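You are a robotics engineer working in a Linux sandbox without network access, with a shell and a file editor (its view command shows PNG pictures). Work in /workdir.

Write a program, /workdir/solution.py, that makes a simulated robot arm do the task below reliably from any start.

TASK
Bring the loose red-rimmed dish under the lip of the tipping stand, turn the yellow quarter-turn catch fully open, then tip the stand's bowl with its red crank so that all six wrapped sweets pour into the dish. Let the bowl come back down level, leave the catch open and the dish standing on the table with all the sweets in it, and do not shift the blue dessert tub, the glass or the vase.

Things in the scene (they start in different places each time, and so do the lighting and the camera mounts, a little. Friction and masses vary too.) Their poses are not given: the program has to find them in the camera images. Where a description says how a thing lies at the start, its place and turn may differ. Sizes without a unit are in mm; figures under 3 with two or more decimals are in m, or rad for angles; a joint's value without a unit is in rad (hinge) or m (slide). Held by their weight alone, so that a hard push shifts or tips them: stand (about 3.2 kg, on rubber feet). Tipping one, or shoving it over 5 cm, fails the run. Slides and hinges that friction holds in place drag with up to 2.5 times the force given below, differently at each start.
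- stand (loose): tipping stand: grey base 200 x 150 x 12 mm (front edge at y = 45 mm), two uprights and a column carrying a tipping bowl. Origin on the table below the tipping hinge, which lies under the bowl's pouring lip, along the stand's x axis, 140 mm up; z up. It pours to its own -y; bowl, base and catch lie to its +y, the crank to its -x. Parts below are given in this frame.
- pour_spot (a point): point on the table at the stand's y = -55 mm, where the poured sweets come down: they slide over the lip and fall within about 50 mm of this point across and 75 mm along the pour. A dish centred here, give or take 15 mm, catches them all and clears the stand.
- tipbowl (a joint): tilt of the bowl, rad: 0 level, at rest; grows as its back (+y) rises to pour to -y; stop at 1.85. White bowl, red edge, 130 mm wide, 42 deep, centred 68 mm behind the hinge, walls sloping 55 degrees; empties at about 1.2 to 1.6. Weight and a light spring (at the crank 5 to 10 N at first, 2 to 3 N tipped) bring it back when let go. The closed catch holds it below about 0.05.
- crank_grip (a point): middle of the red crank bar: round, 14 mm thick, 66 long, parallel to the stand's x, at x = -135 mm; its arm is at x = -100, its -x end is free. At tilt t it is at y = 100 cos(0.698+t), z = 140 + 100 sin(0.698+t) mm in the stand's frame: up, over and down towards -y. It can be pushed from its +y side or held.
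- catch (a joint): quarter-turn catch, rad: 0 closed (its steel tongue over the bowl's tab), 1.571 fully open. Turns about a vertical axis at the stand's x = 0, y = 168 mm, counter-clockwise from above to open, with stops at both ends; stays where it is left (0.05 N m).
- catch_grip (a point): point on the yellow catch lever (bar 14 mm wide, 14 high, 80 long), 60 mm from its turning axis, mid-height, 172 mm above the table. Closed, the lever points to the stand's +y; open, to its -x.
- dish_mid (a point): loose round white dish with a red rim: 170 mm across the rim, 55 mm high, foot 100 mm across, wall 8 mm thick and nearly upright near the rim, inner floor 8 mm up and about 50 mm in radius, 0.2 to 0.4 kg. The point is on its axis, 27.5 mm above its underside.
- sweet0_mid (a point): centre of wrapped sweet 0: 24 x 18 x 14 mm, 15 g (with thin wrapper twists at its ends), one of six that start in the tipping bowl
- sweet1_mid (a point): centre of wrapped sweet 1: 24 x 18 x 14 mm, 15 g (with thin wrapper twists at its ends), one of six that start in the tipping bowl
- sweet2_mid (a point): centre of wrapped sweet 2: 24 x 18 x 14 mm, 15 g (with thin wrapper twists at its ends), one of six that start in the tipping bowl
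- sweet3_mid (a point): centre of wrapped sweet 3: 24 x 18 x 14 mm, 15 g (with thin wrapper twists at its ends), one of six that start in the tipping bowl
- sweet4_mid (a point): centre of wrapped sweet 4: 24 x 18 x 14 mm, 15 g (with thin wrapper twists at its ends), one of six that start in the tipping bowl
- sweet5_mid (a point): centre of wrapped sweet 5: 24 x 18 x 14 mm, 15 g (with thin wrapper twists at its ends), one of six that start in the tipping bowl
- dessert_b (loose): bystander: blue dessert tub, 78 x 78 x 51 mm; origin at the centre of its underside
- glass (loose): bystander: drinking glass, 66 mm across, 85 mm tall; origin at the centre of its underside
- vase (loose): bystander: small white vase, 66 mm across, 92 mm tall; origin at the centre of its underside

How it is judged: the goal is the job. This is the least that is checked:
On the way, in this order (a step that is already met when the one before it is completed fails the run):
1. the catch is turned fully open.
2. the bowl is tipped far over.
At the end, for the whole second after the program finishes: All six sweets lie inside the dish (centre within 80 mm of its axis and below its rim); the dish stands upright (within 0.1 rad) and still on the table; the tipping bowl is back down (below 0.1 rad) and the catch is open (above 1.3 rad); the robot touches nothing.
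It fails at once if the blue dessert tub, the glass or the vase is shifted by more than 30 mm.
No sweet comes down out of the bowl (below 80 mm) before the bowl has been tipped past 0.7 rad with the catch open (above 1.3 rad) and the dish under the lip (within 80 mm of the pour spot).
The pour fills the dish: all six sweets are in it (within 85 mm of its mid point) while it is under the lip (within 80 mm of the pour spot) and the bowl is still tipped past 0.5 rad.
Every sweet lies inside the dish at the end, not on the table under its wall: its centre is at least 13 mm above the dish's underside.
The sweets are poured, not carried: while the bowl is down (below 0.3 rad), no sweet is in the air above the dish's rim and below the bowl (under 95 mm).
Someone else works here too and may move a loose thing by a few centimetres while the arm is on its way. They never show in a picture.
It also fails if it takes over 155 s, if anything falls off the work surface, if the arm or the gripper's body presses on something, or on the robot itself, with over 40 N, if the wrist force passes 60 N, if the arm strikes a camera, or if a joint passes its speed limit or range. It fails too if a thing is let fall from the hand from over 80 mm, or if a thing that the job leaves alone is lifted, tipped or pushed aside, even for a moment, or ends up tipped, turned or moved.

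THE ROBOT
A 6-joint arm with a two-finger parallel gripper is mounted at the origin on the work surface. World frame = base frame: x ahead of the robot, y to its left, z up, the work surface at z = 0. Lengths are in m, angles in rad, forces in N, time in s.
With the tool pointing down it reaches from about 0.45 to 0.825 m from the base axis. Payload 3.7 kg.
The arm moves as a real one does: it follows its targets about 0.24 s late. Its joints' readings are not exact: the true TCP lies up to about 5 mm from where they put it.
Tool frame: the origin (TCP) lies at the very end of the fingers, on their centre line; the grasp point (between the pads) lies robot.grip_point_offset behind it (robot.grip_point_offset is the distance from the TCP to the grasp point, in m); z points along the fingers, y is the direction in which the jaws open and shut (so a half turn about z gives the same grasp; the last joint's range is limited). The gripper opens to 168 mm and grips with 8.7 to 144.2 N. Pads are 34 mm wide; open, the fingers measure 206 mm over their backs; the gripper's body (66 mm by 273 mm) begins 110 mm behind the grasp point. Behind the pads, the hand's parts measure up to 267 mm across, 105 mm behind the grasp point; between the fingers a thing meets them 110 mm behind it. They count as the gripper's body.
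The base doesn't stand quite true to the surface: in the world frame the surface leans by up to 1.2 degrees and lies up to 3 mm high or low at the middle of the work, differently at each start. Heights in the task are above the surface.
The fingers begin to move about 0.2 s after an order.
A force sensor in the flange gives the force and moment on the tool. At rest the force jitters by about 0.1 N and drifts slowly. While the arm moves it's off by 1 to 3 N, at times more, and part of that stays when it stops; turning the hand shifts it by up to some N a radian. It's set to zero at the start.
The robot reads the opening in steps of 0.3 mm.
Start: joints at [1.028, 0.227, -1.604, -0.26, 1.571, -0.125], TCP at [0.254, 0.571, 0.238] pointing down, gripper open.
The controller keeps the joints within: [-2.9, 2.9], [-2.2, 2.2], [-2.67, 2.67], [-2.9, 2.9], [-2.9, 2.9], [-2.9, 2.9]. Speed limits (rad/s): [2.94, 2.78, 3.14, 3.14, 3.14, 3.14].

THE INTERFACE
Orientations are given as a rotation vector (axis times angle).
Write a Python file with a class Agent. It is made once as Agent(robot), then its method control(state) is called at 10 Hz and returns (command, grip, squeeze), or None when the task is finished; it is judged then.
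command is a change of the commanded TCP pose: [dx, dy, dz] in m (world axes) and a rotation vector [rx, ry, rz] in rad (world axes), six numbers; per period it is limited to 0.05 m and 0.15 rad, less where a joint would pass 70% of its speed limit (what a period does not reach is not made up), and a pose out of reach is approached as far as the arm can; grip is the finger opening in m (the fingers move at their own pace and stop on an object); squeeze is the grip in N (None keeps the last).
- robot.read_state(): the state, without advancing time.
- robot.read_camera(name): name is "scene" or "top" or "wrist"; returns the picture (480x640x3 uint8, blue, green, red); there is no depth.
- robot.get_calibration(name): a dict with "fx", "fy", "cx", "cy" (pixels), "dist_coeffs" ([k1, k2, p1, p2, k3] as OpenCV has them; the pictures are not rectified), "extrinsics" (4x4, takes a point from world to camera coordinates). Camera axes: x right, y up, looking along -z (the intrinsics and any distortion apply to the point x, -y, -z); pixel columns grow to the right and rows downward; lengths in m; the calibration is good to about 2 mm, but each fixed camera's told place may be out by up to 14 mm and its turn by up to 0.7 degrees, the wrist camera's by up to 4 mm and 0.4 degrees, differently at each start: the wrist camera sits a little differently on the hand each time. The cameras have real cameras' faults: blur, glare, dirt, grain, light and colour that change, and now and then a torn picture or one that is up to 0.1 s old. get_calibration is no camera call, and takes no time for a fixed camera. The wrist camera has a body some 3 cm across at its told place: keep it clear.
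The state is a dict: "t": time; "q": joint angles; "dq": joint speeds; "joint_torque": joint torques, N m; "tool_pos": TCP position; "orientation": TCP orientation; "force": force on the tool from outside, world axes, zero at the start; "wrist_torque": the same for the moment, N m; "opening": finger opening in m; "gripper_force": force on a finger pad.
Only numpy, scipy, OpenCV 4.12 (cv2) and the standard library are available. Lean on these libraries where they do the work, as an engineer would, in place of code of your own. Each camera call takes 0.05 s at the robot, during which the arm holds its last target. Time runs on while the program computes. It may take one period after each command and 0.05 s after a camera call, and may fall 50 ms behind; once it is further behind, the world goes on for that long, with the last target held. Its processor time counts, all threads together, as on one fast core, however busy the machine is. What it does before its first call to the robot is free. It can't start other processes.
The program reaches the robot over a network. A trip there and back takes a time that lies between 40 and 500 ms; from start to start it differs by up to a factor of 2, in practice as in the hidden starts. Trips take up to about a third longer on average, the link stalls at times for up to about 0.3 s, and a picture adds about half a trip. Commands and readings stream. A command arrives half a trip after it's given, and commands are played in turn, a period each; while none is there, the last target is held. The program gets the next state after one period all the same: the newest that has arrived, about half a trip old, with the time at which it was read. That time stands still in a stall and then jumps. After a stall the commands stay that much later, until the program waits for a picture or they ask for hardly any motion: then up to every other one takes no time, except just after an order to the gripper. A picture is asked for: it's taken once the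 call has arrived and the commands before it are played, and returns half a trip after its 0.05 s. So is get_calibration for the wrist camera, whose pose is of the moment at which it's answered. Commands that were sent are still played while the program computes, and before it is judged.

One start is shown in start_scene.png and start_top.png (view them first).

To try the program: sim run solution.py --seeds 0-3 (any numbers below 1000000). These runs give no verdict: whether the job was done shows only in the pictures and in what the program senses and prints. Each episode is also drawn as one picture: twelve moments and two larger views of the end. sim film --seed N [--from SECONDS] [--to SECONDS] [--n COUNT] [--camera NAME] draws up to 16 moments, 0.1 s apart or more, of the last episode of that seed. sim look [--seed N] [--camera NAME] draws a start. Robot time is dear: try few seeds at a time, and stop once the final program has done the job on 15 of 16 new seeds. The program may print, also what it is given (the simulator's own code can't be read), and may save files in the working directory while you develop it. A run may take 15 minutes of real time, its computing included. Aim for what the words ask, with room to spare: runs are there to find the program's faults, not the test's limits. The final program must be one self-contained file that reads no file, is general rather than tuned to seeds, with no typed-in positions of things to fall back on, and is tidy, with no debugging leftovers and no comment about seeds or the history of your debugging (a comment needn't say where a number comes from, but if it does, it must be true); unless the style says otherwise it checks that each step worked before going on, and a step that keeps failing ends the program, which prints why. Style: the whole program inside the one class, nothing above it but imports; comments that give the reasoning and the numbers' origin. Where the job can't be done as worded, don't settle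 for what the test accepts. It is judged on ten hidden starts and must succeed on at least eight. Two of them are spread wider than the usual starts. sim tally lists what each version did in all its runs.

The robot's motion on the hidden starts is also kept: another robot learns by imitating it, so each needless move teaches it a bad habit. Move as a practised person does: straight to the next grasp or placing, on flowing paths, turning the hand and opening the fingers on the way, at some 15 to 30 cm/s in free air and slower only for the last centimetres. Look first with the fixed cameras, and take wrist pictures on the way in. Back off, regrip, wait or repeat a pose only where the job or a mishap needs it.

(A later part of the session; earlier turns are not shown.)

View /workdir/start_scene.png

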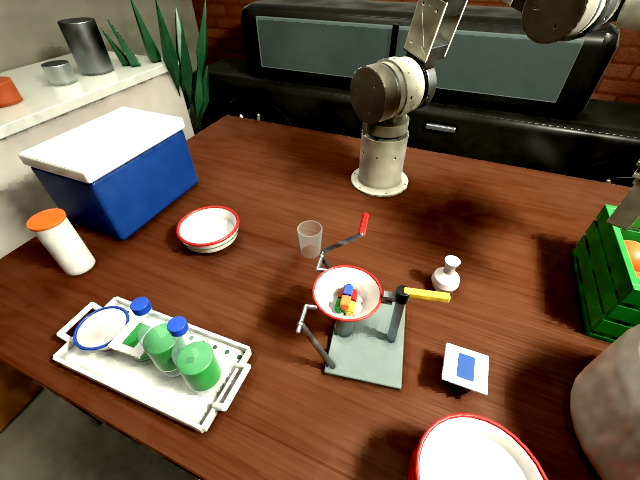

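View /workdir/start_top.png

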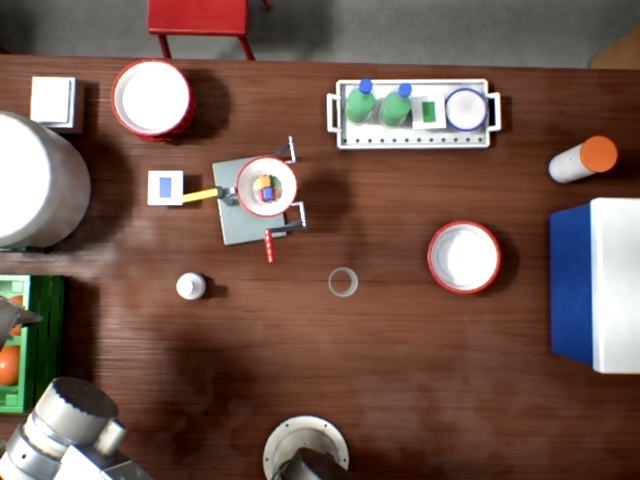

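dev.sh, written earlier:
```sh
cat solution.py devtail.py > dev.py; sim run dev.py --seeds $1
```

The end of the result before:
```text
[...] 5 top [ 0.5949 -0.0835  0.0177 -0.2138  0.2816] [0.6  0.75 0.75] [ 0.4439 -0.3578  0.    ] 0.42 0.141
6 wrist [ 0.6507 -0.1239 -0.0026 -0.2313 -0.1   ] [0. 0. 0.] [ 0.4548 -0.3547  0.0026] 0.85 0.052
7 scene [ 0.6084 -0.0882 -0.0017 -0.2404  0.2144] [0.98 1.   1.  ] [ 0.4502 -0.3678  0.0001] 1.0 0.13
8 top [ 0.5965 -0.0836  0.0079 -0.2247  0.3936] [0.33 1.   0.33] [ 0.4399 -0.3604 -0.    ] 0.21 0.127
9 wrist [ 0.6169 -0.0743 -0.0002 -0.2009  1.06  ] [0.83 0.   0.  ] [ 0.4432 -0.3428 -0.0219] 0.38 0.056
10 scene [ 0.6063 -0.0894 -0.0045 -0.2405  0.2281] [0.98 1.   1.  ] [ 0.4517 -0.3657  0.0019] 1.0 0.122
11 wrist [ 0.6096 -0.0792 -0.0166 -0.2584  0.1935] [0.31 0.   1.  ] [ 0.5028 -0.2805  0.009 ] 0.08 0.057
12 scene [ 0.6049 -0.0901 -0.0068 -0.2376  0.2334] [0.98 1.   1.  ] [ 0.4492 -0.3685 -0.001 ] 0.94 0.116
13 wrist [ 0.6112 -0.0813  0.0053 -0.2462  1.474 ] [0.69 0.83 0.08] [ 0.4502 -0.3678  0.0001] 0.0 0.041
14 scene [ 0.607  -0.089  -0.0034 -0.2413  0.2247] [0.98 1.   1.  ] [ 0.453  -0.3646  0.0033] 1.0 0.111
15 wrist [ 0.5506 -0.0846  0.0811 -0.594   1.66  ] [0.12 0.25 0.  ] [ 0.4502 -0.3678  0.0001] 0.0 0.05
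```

```bash
cd /workdir; sh dev.sh 1; cat > show.py <<'E'
import pickle,sys,numpy as np,cv2,glob,os
np.set_printoptions(precision=4,suppress=True,linewidth=170)
f=f'data/r_{sys.argv[1]}.pkl' if sys.argv[1]!='last' else max(glob.glob('data/r_*'),key=os.path.getmtime)
log,pics=pickle.load(open(f,'rb'))
if len(sys.argv)>2:
    for s in log:
        if float(sys.argv[2])<=s['t']<=float(sys.argv[3]):
            print(f"{s['t']:.2f} {s['phase'][-26:]:26s}",(s['hand']*[1e3,1e3,1e3,57.3,57.3]).round(1),(s['tool_pos']*1e3).round(1),'F',s['force'].round(1),f"o {s['opening']*1e3:.1f} g {s['gripper_force']:.0f}")
im=[p['image'] for p in pics]
while len(im)%3: im.append(im[0]*0)
cv2.imwrite('m.png',np.vstack([np.hstack(im[i:i+3]) for i in range(0,len(im),3)]))
E
python3 show.py last
```

```text
seed 1: ran (41.02 s, 0.06 s of it while the program computed)
  peaks (forces smoothed over 0.04 s; joint_speed as a share of its limit): {'wrist_N': 27.25, 'joint_speed': 0.45}
  printed:
    0.0 pic0 stand [ 0.6087  0.0203 -0.0101  0.0537  0.023 ] [1. 1. 1.] dq 0.001 cpu 0.09
    0.0 pic0 dish [ 0.5881 -0.2501 -0.0058] 1.0 
    3.9 pic1 stand [0.6223 0.0051 0.0014 0.048  0.0225] [0.77 1.   1.  ] dq 0.011 cpu 0.03
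    6.7 pic2 dish [ 0.6092 -0.268   0.0076] 0.88 [-0.0262 -0.2722  0.0062]
    8.0 pic3 stand [ 0.6083  0.0202 -0.0099  0.0538  0.0185] [1. 1. 1.] dq 0.229 cpu 0.03
    14.1 pic4 dish [ 0.6289 -0.0448  0.0059] 0.71 [ 0.0042 -0.0502  0.0045]
    17.4 pic5 stand [0.6204 0.0093 0.0019 0.0353 0.0344] [0.71 1.   1.  ] dq 0.038 cpu 0.03
    27.0 pic6 stand [ 0.619   0.0067 -0.0013  0.0371  1.5359] [0.85 1.   1.  ] dq 0.013 cpu 0.03
    27.0 pic6 dish [ 0.6245 -0.0468  0.0017] 0.67 [ 0.0036 -0.0537  0.003 ]
    39.5 pic8 stand [0.6201 0.014  0.0003 0.0379 1.5292] [0.81 1.   1.  ] dq 0.028 cpu 0.04
    39.5 pic8 dish [ 0.6266 -0.0383  0.0028] 0.6 [ 0.0045 -0.0525  0.0024]
    saved 3247654858
seed 1 drawn, picture: /workdir/pics/film_6_1.png
1 run
```

View /workdir/m.png

View /workdir/pics/film_6_1.png

```bash
cd /workdir; python3 show.py last 7.5 15; python3 show.py last 18 24.5
```

```bash
cd /workdir; python3 show.py last 27.5 39
```

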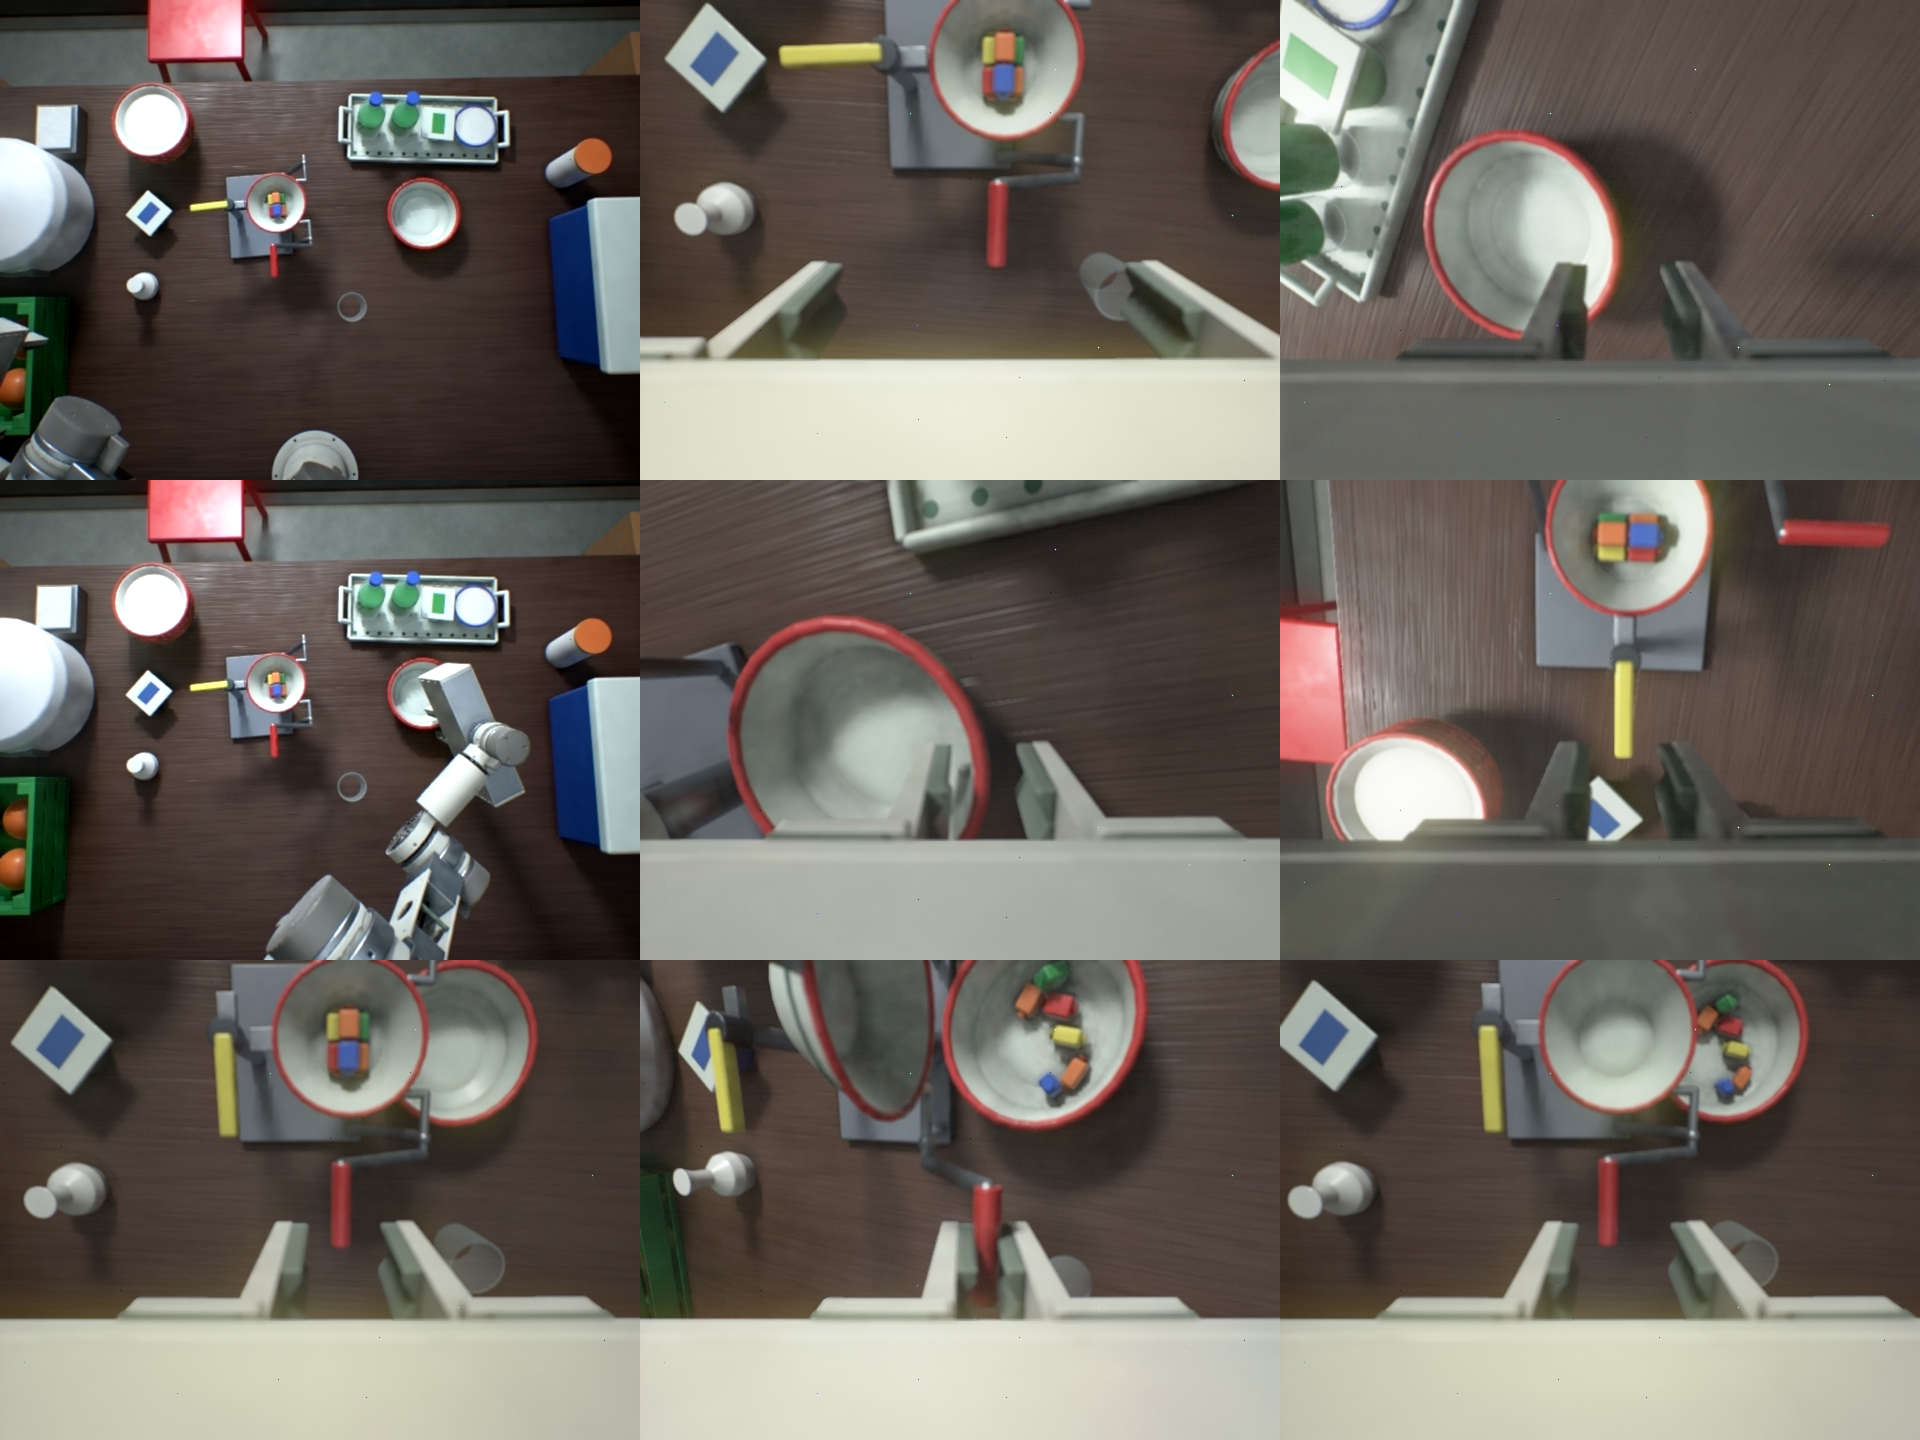

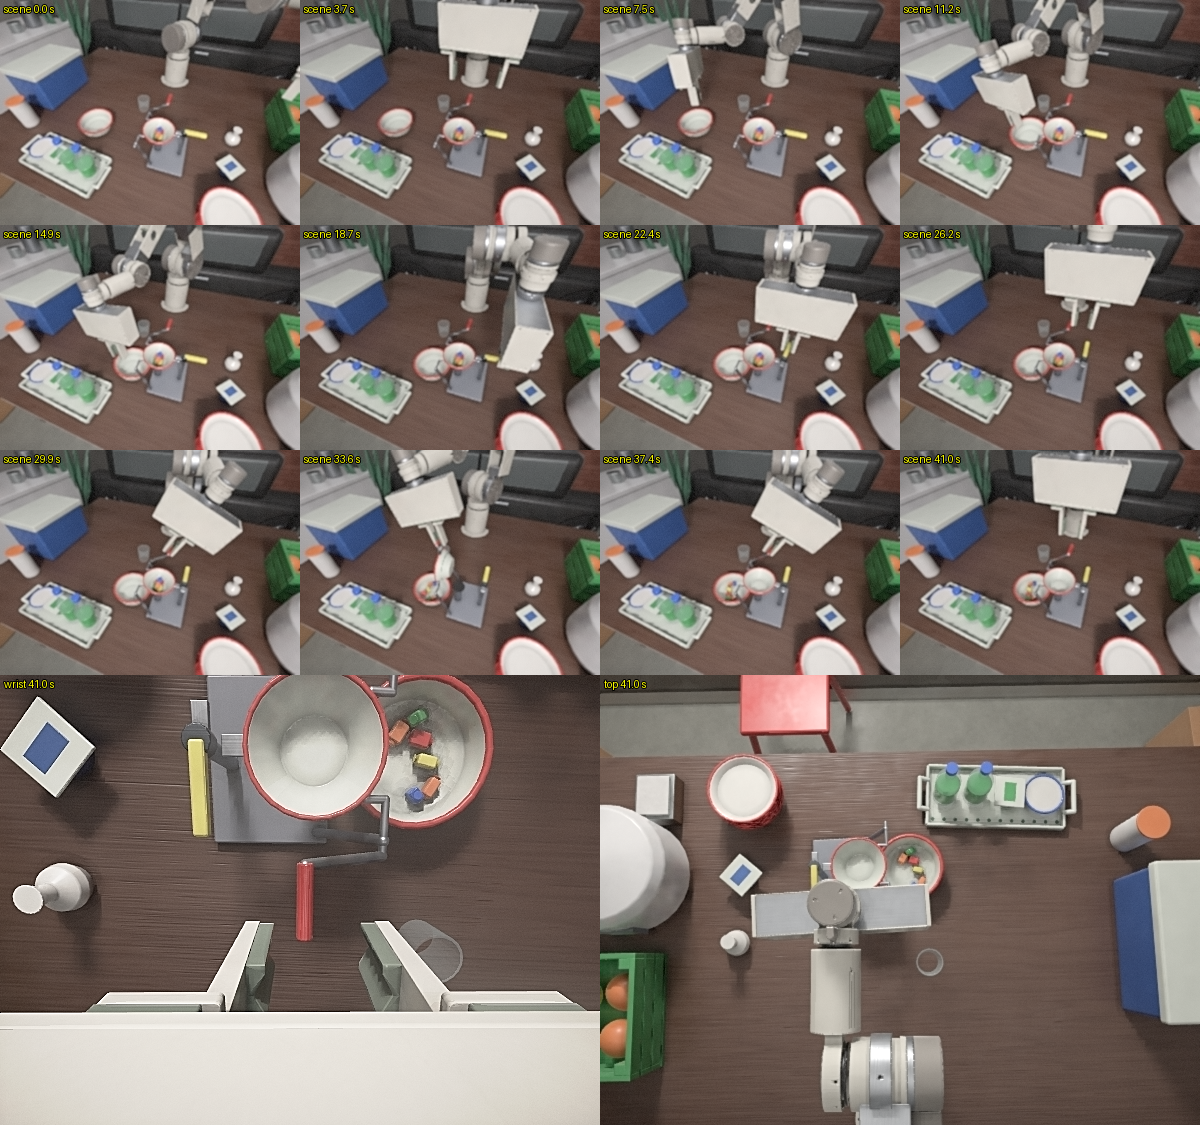

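```text
7.52 bring_dish/move            [ 539.  -301.1   47.5  -64.7   14.9] [ 520.2 -306.6  100.3] F [-7.   3.   0.7] o 44.1 g 0
7.61 bring_dish/move            [ 540.2 -300.5   42.4  -64.7   14.9] [ 524.1 -305.4   92.8] F [-6.5  3.4 -1. ] o 44.1 g 0
7.72 bring_dish/move            [ 540.9 -300.2   39.9  -64.7   14.9] [ 528.2 -304.1   82.7] F [-6.   3.2 -0.1] o 44.1 g 0
7.80 bring_dish/move            [ 541.  -300.1   39.2  -64.7   14.9] [ 530.9 -303.3   75.6] F [-6.6  3.  -0. ] o 44.1 g 0
7.92 bring_dish/hold            [ 541.  -300.1   39.2  -64.7   14.9] [ 534.  -302.6   66.8] F [-7.   2.6 -0.4] o 44.1 g 0
8.02 bring_dish/gripped/hold    [ 541.  -300.1   39.2  -64.7   14.9] [ 536.2 -302.    59.6] F [-6.2  3.5 -0.1] o 44.1 g 0
8.67 bring_dish/gripped/hold    [ 541.  -300.1   39.2  -64.7   14.9] [ 541.3 -300.2   40.6] F [-7.6  2.2 -1.5] o 17.0 g 0
8.77 bring_dish/gripped/hold    [ 541.  -300.1   39.2  -64.7   14.9] [ 541.6 -300.2   40.6] F [-6.9  3.8  1.9] o 7.3 g 50
8.87 bring_dish/move            [ 541.  -300.1   40.2  -64.7   14.9] [ 541.6 -300.2   40.5] F [-7.8  3.5  2.7] o 7.3 g 50
8.97 bring_dish/move            [ 541.1 -300.    44.3  -64.7   14.9] [ 541.6 -300.2   40.4] F [-8.   3.2  4.3] o 7.3 g 50
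9.07 bring_dish/move            [ 541.4 -299.    53.1  -64.4   14.9] [ 541.6 -300.2   40.4] F [-8.5  3.4  5. ] o 7.3 g 50
9.17 bring_dish/move            [ 542.3 -296.3   66.7  -63.4   14.9] [ 541.6 -300.2   40.4] F [-8.6  3.1  5.4] o 7.3 g 50
9.27 bring_dish/move            [ 543.8 -291.6   83.3  -61.8   14.9] [ 541.6 -300.2   40.4] F [-8.2  3.5  5.5] o 7.3 g 50
9.37 bring_dish/move            [ 545.7 -285.6  101.3  -59.8   14.9] [ 541.6 -300.2   40.4] F [-8.2  3.3  5.6] o 7.3 g 50
9.47 bring_dish/move            [ 548.1 -278.5  118.5  -57.5   14.9] [ 541.3 -299.9   40.6] F [-5.1  2.3  1.2] o 7.3 g 50
9.57 bring_dish/move            [ 551.4 -269.1  131.8  -54.4   14.9] [ 540.2 -298.7   42.4] F [-6.2  3.  -4.7] o 7.3 g 50
9.67 bring_dish/move            [ 556.3 -256.1  139.3  -50.3   14.9] [ 540.  -297.6   49.1] F [-6.   2.8 -5.4] o 7.3 g 50
9.77 bring_dish/move            [ 562.6 -240.   141.5  -45.2   14.9] [ 541.1 -296.2   61. ] F [-6.8  2.5 -3.7] o 7.3 g 50
9.87 bring_dish/move            [ 569.3 -222.6  140.8  -39.8   14.9] [ 542.7 -292.9   75.9] F [-6.1  2.5 -4.1] o 7.3 g 50
9.96 bring_dish/move            [ 575.9 -206.1  137.2  -34.7   14.9] [ 544.7 -288.6   91.2] F [-6.7  2.2 -4.4] o 7.3 g 50
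10.07 bring_dish/move            [ 581.7 -191.6  129.2  -30.4   14.9] [ 547.6 -282.   109.6] F [-5.9  2.  -3.3] o 7.3 g 50
10.16 bring_dish/move            [ 586.8 -179.2  116.9  -26.8   14.9] [ 550.7 -274.5  123.2] F [-7.   1.1 -2. ] o 7.3 g 50
10.26 bring_dish/move            [ 591.4 -168.   102.   -23.6   14.9] [ 555.  -263.5  133.7] F [-5.9  1.  -1. ] o 7.3 g 50
10.37 bring_dish/move            [ 595.9 -157.3   86.7  -20.6   14.9] [ 560.7 -248.1  139.5] F [-6.1  0.9 -1.8] o 7.3 g 50
10.47 bring_dish/move            [ 600.1 -147.4   72.6  -17.9   14.9] [ 566.8 -232.1  141. ] F [-6.   1.2 -2.9] o 7.3 g 50
10.57 bring_dish/move            [ 603.3 -139.6   61.4  -15.7   14.9] [ 573.4 -216.2  139.7] F [-5.8  1.3 -3.1] o 7.3 g 50
10.66 bring_dish/move            [ 605.6 -134.2   53.7  -14.2   14.9] [ 579.1 -202.4  134.8] F [-5.8  0.5 -1.8] o 7.3 g 50
10.76 bring_dish/move            [ 607.2 -130.3   48.3  -13.2   14.9] [ 584.2 -188.4  124.9] F [-6.   1.5 -3.4] o 7.3 g 50
10.87 bring_dish/move            [ 608.5 -127.3   44.1  -12.4   14.9] [ 589.5 -174.9  111. ] F [-6.3  0.5 -2.5] o 7.3 g 50
10.97 bring_dish/move            [ 609.4 -125.1   41.   -11.8   14.9] [ 594.  -163.5   96.6] F [-4.9  1.  -1.9] o 7.3 g 50
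11.07 bring_dish/move            [ 609.9 -124.    39.4  -11.5   14.9] [ 597.9 -153.2   82.5] F [-5.7  0.3 -3.1] o 7.3 g 50
11.16 bring_dish/move            [ 610.  -123.7   39.1  -11.5   14.9] [ 600.9 -145.    71.1] F [-4.7  0.4 -4. ] o 7.3 g 50
11.26 bring_dish/set_down        [ 610.  -123.7   38.1  -11.5   14.9] [ 603.7 -138.3   61.3] F [-4.1  0.6 -3.5] o 7.3 g 50
11.37 bring_dish/set_down        [ 610.  -123.7   37.1  -11.5   14.9] [ 606.1 -133.1   53.6] F [-4.   0.4 -3. ] o 7.3 g 50
11.47 bring_dish/set_down        [ 610.  -123.7   36.1  -11.5   14.9] [ 607.7 -129.6   48.5] F [-3.8 -0.3 -3.7] o 7.3 g 50
11.57 bring_dish/set_down        [ 610.  -123.7   35.1  -11.5   14.9] [ 608.9 -126.9   44.7] F [-4.5 -0.1 -4. ] o 7.3 g 50
11.67 bring_dish/set_down        [ 610.  -123.7   34.1  -11.5   14.9] [ 609.6 -125.2   42.2] F [-4.9 -0.9 -3.8] o 7.3 g 20
11.77 bring_dish/set_down        [ 610.  -123.7   33.1  -11.5   14.9] [ 610.1 -124.4   40.9] F [-4.6 -0.4 -2.2] o 7.3 g 20
11.87 bring_dish/set_down        [ 610.  -123.7   32.1  -11.5   14.9] [ 610.5 -124.1   40.1] F [-5.  -1.3 -0.6] o 7.3 g 20
11.97 bring_dish/set_down        [ 610.  -123.7   31.1  -11.5   14.9] [ 610.7 -124.    39.1] F [-4.5 -1.9  1.7] o 7.3 g 20
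12.06 bring_dish/set_down        [ 610.  -123.7   30.1  -11.5   14.9] [ 611.5 -124.    38.9] F [-7.7 -0.6 13.6] o 7.3 g 20
12.16 bring_dish/set_down        [ 610.  -123.7   29.1  -11.5   14.9] [ 612.1 -124.2   38.6] F [-8.4 -1.5 17.2] o 7.3 g 20
12.26 bring_dish/set_down/hold   [ 610.  -123.7   29.1  -11.5   14.9] [ 612.7 -124.5   38.2] F [-9.2 -2.6 20.3] o 7.6 g 20
12.37 bring_dish/set_down/hold   [ 610.  -123.7   29.1  -11.5   14.9] [ 613.2 -124.7   37.7] F [-8.6 -3.6 22.1] o 7.9 g 21
12.47 bring_dish/set_down/hold   [ 610.  -123.7   29.1  -11.5   14.9] [ 613.6 -125.    37.1] F [-8.3 -5.4 24.4] o 7.9 g 21
12.57 bring_dish/set_down/hold   [ 610.  -123.7   29.1  -11.5   14.9] [ 613.9 -125.1   36.4] F [-8.3 -6.1 25.3] o 8.2 g 21
12.66 bring_dish/set_down/hold   [ 610.  -123.7   29.1  -11.5   14.9] [ 614.2 -125.3   35.8] F [-7.8 -6.1 25.2] o 8.5 g 21
12.77 bring_dish/set_down/hold   [ 610.  -123.7   29.1  -11.5   14.9] [ 614.4 -125.3   35. ] F [-7.1 -5.4 24.2] o 8.8 g 21
12.87 bring_dish/set_down/hold   [ 610.  -123.7   29.1  -11.5   14.9] [ 614.5 -125.4   34.6] F [-6.5 -5.7 24.1] o 9.1 g 22
12.97 bring_dish/set_down/hold   [ 610.  -123.7   29.1  -11.5   14.9] [ 614.5 -125.4   34.5] F [-7.  -6.  24.6] o 9.1 g 22
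13.07 bring_dish/hold            [ 610.  -123.7   29.1  -11.5   14.9] [ 614.5 -125.4   34.5] F [-7.3 -6.4 24.9] o 9.1 g 22
13.16 bring_dish/hold            [ 610.  -123.7   29.1  -11.5   14.9] [ 614.5 -125.4   34.5] F [-7.8 -6.4 24.9] o 9.1 g 22
13.27 bring_dish/hold            [ 610.  -123.7   29.1  -11.5   14.9] [ 614.5 -125.4   34.5] F [-7.7 -6.1 25. ] o 9.1 g 22
13.37 ing_dish/look_at_dish/hold [ 610.  -123.7   29.1  -11.5   14.9] [ 614.5 -125.4   34.5] F [-7.5 -6.3 25.3] o 9.1 g 22
13.47 ing_dish/look_at_dish/hold [ 610.  -123.7   29.1  -11.5   14.9] [ 614.5 -125.4   34.5] F [-7.6 -6.4 25.3] o 9.1 g 22
13.56 open_catch/move            [ 609.9 -124.    30.2  -11.5   14.9] [ 614.6 -125.4   34.5] F [-7.8 -6.3 25.2] o 9.1 g 22
14.22 open_catch/move            [ 609.7 -125.2   34.9  -11.5   14.9] [ 610.3 -123.4   29.6] F [-4.1  0.  -1.2] o 40.1 g 0
14.32 open_catch/move            [ 609.2 -127.6   44.2  -11.5   14.9] [ 610.3 -123.3   29.6] F [-4.6 -0.1 -0.9] o 40.1 g 0
14.42 open_catch/move            [ 608.5 -131.    56.9  -11.5   14.9] [ 610.2 -123.3   29.5] F [-4.6  0.  -1.2] o 40.1 g 0
14.52 open_catch/move            [ 607.8 -133.2   71.3  -11.7   14.9] [ 610.2 -123.3   29.5] F [-4.5  0.1 -0.9] o 40.1 g 0
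14.62 open_catch/move            [ 607.3 -130.8   87.   -12.7   14.7] [ 610.  -123.2   29.4] F [-4.3  0.2 -0.9] o 40.1 g 0
14.72 open_catch/move            [ 607.1 -122.   104.6  -14.7   14.2] [ 609.1 -122.8   29.5] F [-4.2 -0.3 -1.2] o 40.1 g 0
14.82 open_catch/move            [ 607.2 -107.8  123.8  -17.7   13.7] [ 608.3 -123.    32.5] F [-4.6  0.1 -2.3] o 40.1 g 0
14.92 open_catch/move            [607.3 -91.4 143.6 -21.   13. ] [ 608.4 -125.2   40.1] F [-4.8  0.7 -1.9] o 40.1 g 0
18.07 open_catch/move            [610.3 237.1 184.  -86.    0. ] [611.  233.7 259.7] F [-5.   5.1  1.7] o 44.1 g 0
18.17 open_catch/move            [610.3 237.1 175.9 -86.    0. ] [610.9 234.2 250.8] F [-5.7  4.6  1.4] o 44.1 g 0
18.27 open_catch/move            [610.3 237.1 168.6 -86.    0. ] [610.8 235.  238.3] F [-5.1  4.8  0.7] o 44.1 g 0
18.36 open_catch/move            [610.3 237.1 163.2 -86.    0. ] [610.6 235.8 225.6] F [-5.2  4.8  0.4] o 44.1 g 0
18.46 open_catch/move            [610.3 237.1 160.5 -86.    0. ] [610.4 236.5 212. ] F [-5.5  4.4 -0. ] o 44.1 g 0
18.57 open_catch/move            [610.3 237.1 159.9 -86.    0. ] [610.2 237.  199.1] F [-5.9  4.3  0.1] o 44.1 g 0
18.67 open_catch/gripped/hold    [610.3 237.1 159.9 -86.    0. ] [610.2 237.2 189.2] F [-4.7  4.4 -0.1] o 44.1 g 0
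18.77 open_catch/gripped/hold    [610.3 237.1 159.9 -86.    0. ] [610.5 237.4 181. ] F [-5.4  5.5  0.3] o 44.1 g 0
18.87 open_catch/gripped/hold    [610.3 237.1 159.9 -86.    0. ] [610.5 237.4 173.6] F [-5.3  4.6  0.6] o 44.1 g 0
18.97 open_catch/gripped/hold    [610.3 237.1 159.9 -86.    0. ] [610.4 237.4 167.6] F [-5.1  4.6 -0.4] o 44.1 g 0
19.06 open_catch/gripped/hold    [610.3 237.1 159.9 -86.    0. ] [610.4 237.4 164. ] F [-5.5  4.4 -0.7] o 44.1 g 0
19.16 open_catch/gripped/hold    [610.3 237.1 159.9 -86.    0. ] [610.5 237.4 162.1] F [-5.6  4.4  0. ] o 44.1 g 0
19.27 open_catch/gripped/hold    [610.3 237.1 159.9 -86.    0. ] [610.7 237.5 161.5] F [-5.3  4.4  0.2] o 38.6 g 0
19.37 open_catch/gripped/hold    [610.3 237.1 159.9 -86.    0. ] [610.7 237.5 161.2] F [-4.9  4.5  0.1] o 24.6 g 0
19.47 open_catch/gripped/hold    [610.3 237.1 159.9 -86.    0. ] [610.4 237.7 160.8] F [-8.6  3.6  4.9] o 14.6 g 10
19.57 open_catch/sweep           [609.6 237.  159.9 -85.4   0. ] [610.5 237.7 160.9] F [-9.5  3.5  4.6] o 14.6 g 10
19.66 open_catch/sweep           [607.7 236.9 159.9 -83.5   0. ] [610.5 237.7 160.8] F [-10.2   3.7   5.7] o 14.6 g 10
19.77 open_catch/sweep           [604.5 236.4 159.9 -80.4   0. ] [610.6 237.8 160.8] F [-10.5   3.8   6. ] o 14.6 g 10
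19.87 open_catch/sweep           [600.2 235.5 159.9 -76.3   0. ] [610.6 237.7 160.8] F [-10.3   3.9   6.3] o 14.6 g 10
19.97 open_catch/sweep           [595.  234.  159.9 -71.1   0. ] [610.6 237.7 160.8] F [-10.3   4.1   6.3] o 14.6 g 10
20.06 open_catch/sweep           [589.2 231.7 159.9 -65.1   0. ] [610.6 237.7 160.8] F [-10.8   4.1   6.6] o 14.6 g 10
20.16 open_catch/sweep           [583.2 228.4 159.9 -58.6   0. ] [610.5 237.8 160.6] F [-9.   6.5 10. ] o 14.6 g 10
20.27 open_catch/sweep           [577.1 224.2 159.9 -51.5   0. ] [609.1 237.7 160.6] F [-9.   7.1 10.6] o 14.9 g 10
20.37 open_catch/sweep           [571.5 219.1 159.9 -44.3   0. ] [606.6 237.4 160.6] F [-9.4  6.8 10.9] o 14.9 g 10
20.47 open_catch/sweep           [566.6 213.4 159.9 -37.    0. ] [602.9 236.9 160.6] F [-9.9  6.7 10.6] o 14.9 g 10
20.57 open_catch/sweep           [562.5 207.2 159.9 -30.    0. ] [598.4 235.9 160.6] F [-10.7   6.6  11. ] o 15.2 g 10
20.66 open_catch/sweep           [559.4 201.1 159.9 -23.4   0. ] [593.4 234.6 160.7] F [-10.7   4.   10.5] o 15.2 g 10
20.77 open_catch/sweep           [557.2 195.2 159.9 -17.5   0. ] [587.1 232.  160.7] F [-12.1   6.1  11.1] o 15.5 g 10
20.87 open_catch/sweep           [555.8 190.  159.9 -12.3   0. ] [581.1 228.7 160.7] F [-13.5   6.   10.7] o 15.8 g 10
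20.97 open_catch/sweep           [555.1 185.7 159.9  -8.1   0. ] [575.3 224.6 160.7] F [-14.    6.3  11.6] o 16.1 g 10
21.06 open_catch/sweep           [554.7 182.5 159.9  -5.1   0. ] [570.3 220.2 160.7] F [-16.1   6.6  12.7] o 16.4 g 10
21.17 open_catch/sweep           [554.6 180.6 159.9  -3.2   0. ] [565.2 214.4 160.7] F [-18.2   7.3  12.8] o 16.7 g 11
21.26 open_catch/sweep           [554.5 179.9 159.9  -2.6   0. ] [561.7 209.1 160.6] F [-20.8   8.1  13.1] o 17.0 g 11
21.37 open_catch                 [554.5 179.3 159.9  -2.    0. ] [558.4 202.6 160.2] F [-19.7   4.3  11.8] o 17.0 g 10
21.47 open_catch                 [554.5 178.7 159.9  -1.4   0. ] [556.3 196.7 159.9] F [-21.7   3.3  11.4] o 16.7 g 10
21.57 open_catch                 [554.5 178.1 159.9  -0.8   0. ] [555.1 191.4 159.7] F [-19.9   0.5  10.9] o 16.7 g 10
21.67 open_catch                 [554.5 177.5 159.9  -0.3   0. ] [554.5 187.2 159.7] F [-19.2  -0.3  11.1] o 16.4 g 10
21.76 open_catch                 [554.5 176.9 159.9   0.3   0. ] [554.2 184.5 159.7] F [-19.6  -0.7  11.6] o 16.4 g 10
21.87 open_catch                 [554.5 176.3 159.9   0.9   0. ] [553.9 182.5 159.6] F [-20.7  -1.5  12.4] o 16.1 g 10
21.97 open_catch                 [554.5 175.7 159.9   1.5   0. ] [553.8 181.4 159.5] F [-20.6  -1.6  11.2] o 16.1 g 10
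22.07 open_catch                 [554.5 175.1 159.9   2.    0. ] [553.8 180.5 159.5] F [-18.7  -1.7  11.4] o 16.1 g 10
22.17 open_catch                 [554.5 174.5 159.9   2.6   0. ] [553.7 179.9 159.5] F [-20.1  -1.7  12.2] o 16.1 g 10
22.27 open_catch                 [554.6 173.9 159.9   3.2   0. ] [553.7 179.1 159.4] F [-19.2  -2.3  11.4] o 16.1 g 10
22.37 open_catch                 [554.6 173.3 159.9   3.8   0. ] [553.7 178.5 159.4] F [-18.9  -2.1  10.7] o 16.1 g 10
22.47 open_catch                 [554.6 172.7 159.9   4.3   0. ] [553.7 177.8 159.4] F [-20.   -2.5  12. ] o 16.1 g 10
22.57 open_catch                 [554.7 172.1 159.9   4.9   0. ] [553.7 177.2 159.4] F [-20.4  -2.3  12.2] o 16.1 g 10
22.67 open_catch                 [554.7 171.5 159.9   5.5   0. ] [553.7 176.5 159.4] F [-19.9  -2.8  11.5] o 16.1 g 10
22.76 open_catch                 [554.8 170.9 159.9   6.    0. ] [553.7 175.9 159.3] F [-18.7  -3.3  10.8] o 16.1 g 10
22.87 open_catch                 [554.9 170.3 159.9   6.6   0. ] [553.7 175.2 159.3] F [-19.5  -3.   11.6] o 16.1 g 10
22.97 open_catch                 [554.9 169.7 159.9   7.2   0. ] [553.7 174.6 159.3] F [-20.5  -2.9  11.9] o 16.1 g 10
23.06 open_catch                 [555.  169.1 159.9   7.8   0. ] [553.8 173.9 159.3] F [-20.3  -2.8  11.2] o 16.1 g 10
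23.17 open_catch/hold            [555.  169.1 159.9   7.8   0. ] [553.8 173.2 159.2] F [-19.2  -3.9  10.6] o 16.1 g 10
23.27 open_catch/hold            [555.  169.1 159.9   7.8   0. ] [553.9 172.5 159.2] F [-19.7  -3.8  11. ] o 16.1 g 10
23.36 open_catch/hold            [555.  169.1 159.9   7.8   0. ] [553.9 172.  159.2] F [-17.5  -3.9   9.9] o 16.1 g 10
23.47 open_catch/hold            [555.  169.1 159.9   7.8   0. ] [554.1 171.2 159.2] F [-17.5  -3.8   9.8] o 16.1 g 10
23.57 open_catch/hold            [555.  169.1 159.9   7.8   0. ] [554.2 170.6 159.3] F [-17.8  -3.7   9.2] o 16.1 g 10
23.66 open_catch/hold            [555.  169.1 159.9   7.8   0. ] [554.2 170.4 159.3] F [-17.6  -1.4   9.2] o 16.1 g 10
23.77 open_catch/hold            [555.  169.1 159.9   7.8   0. ] [554.2 170.3 159.3] F [-16.2  -0.5   8.2] o 16.1 g 10
23.87 open_catch/hold            [555.  169.1 159.9   7.8   0. ] [554.2 170.3 159.3] F [-16.5  -0.4   8.5] o 16.4 g 10
23.95 open_catch/released/hold   [555.  169.1 159.9   7.8   0. ] [554.2 170.3 159.3] F [-16.2   0.    8.3] o 16.4 g 10
24.07 open_catch/released/hold   [555.  169.1 159.9   7.8   0. ] [554.2 170.3 159.3] F [-15.4  -0.1   7.3] o 16.4 g 10
24.16 open_catch/released/hold   [555.  169.1 159.9   7.8   0. ] [554.2 170.3 159.3] F [-15.8  -0.3   7.5] o 16.4 g 10
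24.25 open_catch/released/hold   [555.  169.1 159.9   7.8   0. ] [554.2 170.3 159.3] F [-15.6  -0.2   7.5] o 16.4 g 10
24.37 open_catch/released/hold   [555.  169.1 159.9   7.8   0. ] [554.2 170.3 159.3] F [-15.3  -0.1   7.4] o 16.4 g 10
24.46 open_catch/released/hold   [555.  169.1 159.9   7.8   0. ] [554.2 170.3 159.3] F [-15.8  -0.2   7.4] o 16.4 g 10
```

```text
27.52 pour/move                  [478.3  84.4 230.4   2.1 -21. ] [480.1  74.7 282. ] F [-3.5 -0.3  0.1] o 44.1 g 0
27.62 pour/move                  [478.1  83.9 219.8   2.1 -23.7] [480.2  73.9 281.4] F [-3.4 -0.7  1.2] o 50.5 g 0
27.72 pour/move                  [478.1  81.5 210.8   2.1 -24.8] [480.4  74.2 278.2] F [-3.7 -0.5  1.3] o 55.3 g 0
27.82 pour/move                  [478.2  78.  202.6   2.1 -25. ] [480.   75.6 271.3] F [-4.1 -1.2  1.7] o 55.9 g 0
27.92 pour/move                  [478.3  74.6 195.3   2.1 -25. ] [479.3  77.8 261.5] F [-4.3 -0.6  1.6] o 55.9 g 0
28.00 pour/move                  [478.4  72.1 190.    2.1 -25. ] [478.6  80.4 251.6] F [-3.4 -0.4  1.9] o 55.9 g 0
28.12 pour/move                  [478.5  70.9 187.3   2.1 -25. ] [477.8  83.8 237.3] F [-3.3  2.3  1.2] o 55.9 g 0
28.21 pour/move                  [478.5  70.5 186.7   2.1 -25. ] [477.5  85.  226.8] F [-3.7  3.   0.5] o 55.9 g 0
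28.32 pour/gripped/hold          [478.5  70.5 186.7   2.1 -25. ] [477.5  84.1 216.1] F [-3.5  2.1  0.7] o 55.9 g 0
28.42 pour/gripped/hold          [478.5  70.5 186.7   2.1 -25. ] [478.   80.9 208. ] F [-4.1  1.3  0.9] o 55.9 g 0
28.51 pour/gripped/hold          [478.5  70.5 186.7   2.1 -25. ] [478.4  77.6 201.6] F [-3.1  1.7  1.6] o 55.9 g 0
28.62 pour/gripped/hold          [478.5  70.5 186.7   2.1 -25. ] [478.6  74.2 195.2] F [-3.8  1.3  0.7] o 55.9 g 0
28.71 pour/gripped/hold          [478.5  70.5 186.7   2.1 -25. ] [478.7  72.3 191.5] F [-4.   1.3  0.5] o 55.9 g 0
28.82 pour/gripped/hold          [478.5  70.5 186.7   2.1 -25. ] [478.8  71.3 189.2] F [-3.4  1.3  1. ] o 55.9 g 0
28.92 pour/gripped/hold          [478.5  70.5 186.7   2.1 -25. ] [478.9  71.1 188.3] F [-3.6  1.7  0.8] o 50.8 g 0
29.02 pour/gripped/hold          [478.5  70.5 186.7   2.1 -25. ] [478.9  71.1 188. ] F [-3.3  1.8  1.1] o 36.5 g 0
29.12 pour/gripped/hold          [478.5  70.5 186.7   2.1 -25. ] [478.9  71.  187.7] F [-4.   1.6  1.8] o 21.3 g 2
29.22 pour/gripped/hold          [478.5  70.5 186.7   2.1 -25. ] [479.1  69.6 187.9] F [-8.6 -1.5  6.5] o 13.7 g 15
29.32 pour/sweep                 [478.5  70.4 186.8   2.1 -24.9] [479.1  69.6 188. ] F [-8.5 -1.6  6.5] o 13.7 g 15
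29.41 pour/sweep                 [478.5  70.1 187.3   2.1 -24.8] [479.1  69.6 188. ] F [-9.2 -1.5  6.5] o 13.7 g 15
29.52 pour/sweep                 [478.5  69.5 188.    2.1 -24.5] [479.1  69.6 188. ] F [-9.  -1.7  6.6] o 13.7 g 15
29.62 pour/sweep                 [478.6  68.6 189.1   2.1 -24.1] [479.1  69.6 188. ] F [-9.1 -1.7  6.5] o 13.7 g 15
29.72 pour/sweep                 [478.6  67.5 190.4   2.1 -23.5] [479.1  69.6 188. ] F [-9.  -1.6  6.6] o 13.7 g 15
29.82 pour/sweep                 [478.7  66.2 191.9   2.1 -22.9] [479.1  69.6 187.9] F [-8.9 -1.8  6.2] o 13.7 g 15
29.91 pour/sweep                 [478.7  64.5 193.7   2.1 -22.1] [479.1  69.6 187.8] F [-9.2 -1.   7.7] o 13.7 g 15
30.02 pour/sweep                 [478.8  62.6 195.6   2.1 -21.3] [479.   69.6 187.8] F [-9.5 -0.   8. ] o 13.7 g 15
30.11 pour/sweep                 [478.9  60.4 197.8   2.1 -20.3] [479.   69.3 188.2] F [-7.7  0.1  6.3] o 13.7 g 15
30.22 pour/sweep                 [479.   57.8 200.    2.1 -19.2] [479.   68.9 189. ] F [-2.3  0.8  0.8] o 13.7 g 15
30.32 pour/sweep                 [479.1  55.  202.3   2.1 -18.1] [478.9  68.3 189.9] F [ 3.   0.7 -4.9] o 13.7 g 15
30.42 pour/sweep                 [479.2  51.8 204.7   2.1 -16.9] [478.9  67.2 191.3] F [ 5.6  1.5 -6.1] o 13.7 g 15
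30.52 pour/sweep                 [479.3  48.3 207.    2.1 -15.5] [479.   66.  192.9] F [ 5.5  1.8 -5.9] o 13.7 g 15
30.61 pour/sweep                 [479.5  44.6 209.3   2.1 -14.1] [479.1  64.6 194.6] F [ 5.2  3.1 -4.7] o 13.7 g 15
30.72 pour/sweep                 [479.6  40.5 211.5   2.1 -12.7] [479.2  62.7 196.8] F [ 4.7  4.3 -4.3] o 13.7 g 15
30.82 pour/sweep                 [479.8  36.1 213.6   2.1 -11.2] [479.4  60.6 199. ] F [ 4.3  4.1 -3. ] o 13.7 g 15
30.92 pour/sweep                 [479.9  31.4 215.4   2.1  -9.6] [479.6  58.3 201.3] F [ 3.4  5.6 -2.4] o 13.7 g 15
31.02 pour/sweep                 [480.1  26.6 217.    2.1  -8. ] [479.8  55.7 203.7] F [-0.6  6.6 -0.6] o 13.7 g 15
31.12 pour/sweep                 [480.3  21.5 218.4   2.1  -6.3] [480.   52.8 206.1] F [-2.2  8.8  1.8] o 13.7 g 15
31.21 pour/sweep                 [480.5  16.3 219.5   2.1  -4.6] [480.2  49.8 208.4] F [-4.  10.3  3.6] o 13.7 g 15
31.32 pour/sweep                 [480.7  10.9 220.2   2.1  -2.9] [480.5  45.7 210.9] F [-4.4  9.6  4. ] o 13.7 g 15
31.42 pour/sweep                 [480.9   5.5 220.6   2.1  -1.2] [480.7  41.4 213.1] F [-3.9  9.   5.6] o 13.7 g 15
31.52 pour/sweep                 [481.1   0.  220.7   2.1   0.5] [480.9  36.9 215.2] F [-4.2  9.3  4.9] o 13.7 g 15
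31.62 pour/sweep                 [481.3  -5.4 220.4   2.1   2.2] [481.1  32.1 216.9] F [-2.5  9.3  5.3] o 13.7 g 15
31.72 pour/sweep                 [481.5 -10.8 219.8   2.1   3.9] [481.2  27.2 218.2] F [0.  8.5 5.9] o 13.7 g 15
31.82 pour/sweep                 [481.7 -16.  218.9   2.1   5.6] [481.5  22.1 219.5] F [0.3 8.2 6.8] o 13.7 g 15
31.92 pour/sweep                 [481.9 -21.1 217.7   2.1   7.2] [481.7  16.8 220.5] F [0.7 8.1 6.7] o 13.7 g 15
32.02 pour/sweep                 [482.1 -26.1 216.2   2.1   8.9] [482.   11.3 221.2] F [0.1 7.2 6.6] o 13.7 g 15
32.12 pour/sweep                 [482.3 -30.7 214.4   2.1  10.4] [482.3   5.8 221.6] F [-0.6  6.9  7.5] o 13.7 g 15
32.22 pour/sweep                 [482.4 -35.2 212.5   2.1  12. ] [482.6   0.3 221.8] F [-1.5  5.9  8.5] o 13.7 g 15
32.32 pour/sweep                 [482.6 -39.3 210.4   2.1  13.4] [482.9  -5.4 222.1] F [-3.7  5.6 11.2] o 13.7 g 15
32.42 pour/sweep                 [482.7 -43.2 208.3   2.1  14.8] [483.3 -11.1 221.7] F [-5.6  4.8 14.1] o 13.7 g 15
32.52 pour/sweep                 [482.8 -46.7 206.    2.1  16.1] [483.6 -16.7 220.9] F [-6.3  2.9 16.2] o 13.7 g 15
32.62 pour/sweep                 [483.  -49.9 203.7   2.1  17.4] [483.8 -22.2 219.8] F [-8.2  1.6 18.6] o 13.7 g 15
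32.71 pour/sweep                 [483.1 -52.9 201.5   2.1  18.5] [484.1 -27.1 218.6] F [-10.2  -0.3  21.8] o 13.7 g 15
32.82 pour/sweep                 [483.2 -55.4 199.3   2.1  19.6] [484.4 -32.8 217. ] F [-10.4  -2.   24.1] o 13.7 g 15
32.92 pour/sweep                 [483.3 -57.7 197.3   2.1  20.5] [484.7 -37.8 215.3] F [-9.2 -4.8 23.8] o 13.7 g 15
33.01 pour/sweep                 [483.3 -59.7 195.4   2.1  21.4] [484.5 -41.  212.8] F [-4.7 -5.  16.2] o 13.7 g 15
33.12 pour/sweep                 [483.4 -61.4 193.6   2.1  22.1] [484.7 -45.3 210.2] F [-3.2 -5.5 13.4] o 13.4 g 15
33.22 pour/sweep                 [483.4 -62.8 192.1   2.1  22.8] [484.8 -48.7 207.9] F [-1.8 -5.4 12.8] o 13.4 g 15
33.32 pour/sweep                 [483.5 -63.9 190.8   2.1  23.3] [484.9 -51.8 205.6] F [-1.  -5.8 11.5] o 13.4 g 15
33.41 pour/sweep                 [483.5 -64.8 189.8   2.1  23.7] [484.8 -54.2 203.3] F [-0.8 -5.4  8.9] o 13.4 g 14
33.52 pour/sweep                 [483.5 -65.4 189.1   2.1  24. ] [484.6 -56.5 200.6] F [-1.  -3.3  6.2] o 13.1 g 14
33.62 pour/sweep                 [483.6 -65.8 188.7   2.1  24.2] [484.7 -58.7 198.5] F [-0.9 -3.9  7. ] o 13.1 g 14
33.72 pour/sweep                 [483.6 -65.9 188.5   2.1  24.3] [484.7 -60.5 196.7] F [-0.1 -3.5  6.3] o 13.1 g 14
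33.82 pour/hold                  [483.6 -65.9 188.5   2.1  24.3] [484.7 -62.1 195. ] F [-0.3 -3.5  5.3] o 13.1 g 14
33.92 pour/hold                  [483.6 -65.9 188.5   2.1  24.3] [484.8 -63.4 193.6] F [-0.9 -4.   5.7] o 13.1 g 14
34.02 pour/hold                  [483.6 -65.9 188.5   2.1  24.3] [484.8 -64.4 192.4] F [ 0.1 -4.2  4.9] o 13.1 g 14
34.12 pour/sweep                 [483.5 -65.4 189.1   2.1  24. ] [484.8 -65.1 191.4] F [-0.2 -3.3  4.8] o 12.8 g 14
34.76 pour/sweep                 [483.5 -63.9 190.9   2.1  23.3] [484.9 -66.1 190.3] F [-0.5 -4.   5.1] o 12.8 g 14
34.85 pour/sweep                 [483.4 -61.2 193.8   2.1  22.1] [484.9 -66.1 190.3] F [-0.4 -3.8  5.1] o 12.8 g 14
34.96 pour/sweep                 [483.2 -57.4 197.5   2.1  20.4] [484.9 -66.1 190.3] F [-0.4 -4.   5.1] o 12.8 g 14
35.05 pour/sweep                 [483.1 -52.4 201.9   2.1  18.3] [484.9 -66.1 190.3] F [-0.7 -3.9  5. ] o 12.8 g 14
35.16 pour/sweep                 [482.8 -46.  206.4   2.1  15.9] [484.9 -66.1 190.3] F [-0.5 -4.   5.1] o 12.8 g 14
35.25 pour/sweep                 [482.5 -38.4 210.9   2.1  13.1] [484.9 -65.9 190.6] F [-0.7 -3.   3.1] o 12.8 g 14
35.36 pour/sweep                 [482.2 -29.6 214.9   2.1  10. ] [484.7 -64.9 191.7] F [ 1.2 -4.1  2.8] o 12.8 g 14
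35.46 pour/sweep                 [481.8 -19.7 218.    2.1   6.8] [484.7 -62.9 193.9] F [ 2.1 -4.3  3. ] o 12.8 g 14
35.56 pour/sweep                 [481.5  -9.1 220.    2.1   3.4] [484.5 -59.8 197. ] F [ 2.9 -4.5  1.9] o 12.8 g 14
35.65 pour/sweep                 [481.    1.8 220.7   2.1  -0.1] [484.3 -55.8 200.4] F [ 2.4 -3.8  1.6] o 12.8 g 15
35.75 pour/sweep                 [480.6  12.8 220.    2.1  -3.5] [484.1 -50.1 204.6] F [ 3.6 -3.   1. ] o 12.8 g 15
35.86 pour/sweep                 [480.2  23.4 217.9   2.1  -6.9] [483.7 -42.5 209.2] F [ 4.2 -1.  -0.4] o 12.5 g 15
35.96 pour/sweep                 [479.9  33.2 214.7   2.1 -10.2] [483.3 -34.3 213. ] F [ 3.3 -0.8 -0.3] o 12.5 g 15
36.05 pour/sweep                 [479.6  42.  210.7   2.1 -13.2] [482.8 -25.9 216.1] F [ 3.6 -0.2 -1.6] o 12.5 g 15
36.15 pour/sweep                 [479.3  49.7 206.2   2.1 -16. ] [482.3 -16.  218.5] F [ 2.6  0.1 -2.5] o 12.5 g 15
36.26 pour/sweep                 [479.   56.  201.5   2.1 -18.5] [481.7  -4.6 219.9] F [ 2.6  0.1 -1.4] o 12.5 g 15
36.36 pour/sweep                 [478.9  61.  197.2   2.1 -20.6] [481.1   6.2 219.9] F [ 2.9 -0.4 -2.5] o 12.5 g 15
36.46 pour/sweep                 [478.7  64.8 193.4   2.1 -22.2] [480.4  16.7 218.8] F [ 2.5 -1.1 -5.1] o 12.5 g 16
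36.56 pour/sweep                 [478.6  67.4 190.5   2.1 -23.4] [479.8  26.6 216.3] F [ 2.5 -1.  -6.6] o 12.5 g 16
36.66 pour/sweep                 [478.6  68.9 188.7   2.1 -24.2] [479.3  35.7 212.8] F [ 0.7 -2.  -5.7] o 12.5 g 16
36.76 pour/sweep                 [478.5  69.4 188.1   2.1 -24.4] [478.6  43.9 208.2] F [ 2.5 -1.6 -4.5] o 12.5 g 15
36.86 pour/released/hold         [478.5  69.4 188.1   2.1 -24.4] [478.1  50.8 203.6] F [ 1.2 -2.5 -5.2] o 12.5 g 16
36.96 pour/released/hold         [478.5  69.4 188.1   2.1 -24.4] [477.7  56.5 199.1] F [ 0.6 -2.4 -4.3] o 12.8 g 16
37.05 pour/released/hold         [478.5  69.4 188.1   2.1 -24.4] [477.4  60.6 195.4] F [-1.4 -3.6 -4.6] o 12.8 g 16
37.16 pour/released/hold         [478.5  69.4 188.1   2.1 -24.4] [477.4  64.5 191.8] F [-6.4 -4.  -5.2] o 12.8 g 16
37.25 pour/released/hold         [478.5  69.4 188.1   2.1 -24.4] [477.3  66.9 189.6] F [-7.8 -3.6 -4.2] o 12.8 g 16
37.36 pour/released/hold         [478.5  69.4 188.1   2.1 -24.4] [477.3  68.2 188.1] F [-8.  -3.6 -4. ] o 12.8 g 16
37.45 pour/released/hold         [478.5  69.4 188.1   2.1 -24.4] [477.5  69.2 187.8] F [-3.5  1.5  0.8] o 17.0 g 0
37.56 pour/move                  [478.5  69.8 189.    2.1 -24.4] [478.6  69.6 189. ] F [-3.7  1.6  1.5] o 32.2 g 0
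37.65 pour/move                  [478.5  71.4 192.4   2.1 -24.4] [478.8  69.6 189.1] F [-3.8  1.1  1.1] o 46.2 g 0
37.76 pour/move                  [478.4  74.5 199.4   2.1 -24.4] [478.8  69.6 188.9] F [-3.5  1.   0.9] o 55.0 g 0
37.86 pour/move                  [478.2  78.5 208.9   2.1 -24.2] [478.8  69.7 188.8] F [-3.9  1.5  1. ] o 55.9 g 0
37.96 pour/move                  [478.1  81.6 219.7   2.1 -23.1] [478.8  69.7 188.7] F [-4.   1.4  1.2] o 55.9 g 0
38.06 pour/move                  [478.1  82.4 230.9   2.1 -20.4] [478.9  69.8 188.9] F [-3.9  1.5  0.6] o 55.9 g 0
38.16 pour/move                  [478.1  80.8 242.6   2.1 -16.1] [478.9  70.2 189.4] F [-3.9  1.3  0.6] o 55.9 g 0
38.25 pour/move                  [478.2  78.  254.6   2.1 -10.9] [478.4  71.1 191.2] F [-2.8  0.8 -0.1] o 55.9 g 0
38.36 pour/move                  [478.3  75.  265.6   2.1  -5.9] [478.5  73.4 197.1] F [-3.   0.5  0.9] o 55.9 g 0
38.46 pour/move                  [478.4  72.9 273.7   2.1  -2.3] [478.7  77.1 205.2] F [-3.8  2.8  0.7] o 55.9 g 0
38.55 pour/move                  [478.5  71.8 277.7   2.1  -0.5] [478.6  80.8 213.8] F [-2.8  3.2 -0.9] o 55.9 g 0
38.64 pour/move                  [478.5  71.5 278.7   2.1   0. ] [478.3  83.1 223. ] F [-3.2  3.2  0.1] o 55.9 g 0
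38.75 pour/look_at_stand/hold    [478.5  71.5 278.7   2.1   0. ] [478.   83.1 234.8] F [-3.4  2.4  0.4] o 55.9 g 0
38.85 pour/look_at_stand/hold    [478.5  71.5 278.7   2.1   0. ] [478.   80.9 246.4] F [-2.8  0.5  0.3] o 55.9 g 0
38.96                            [478.5  71.5 278.7   2.1   0. ] [478.3  77.2 259. ] F [-3.6  0.4  1. ] o 55.9 g 0
```

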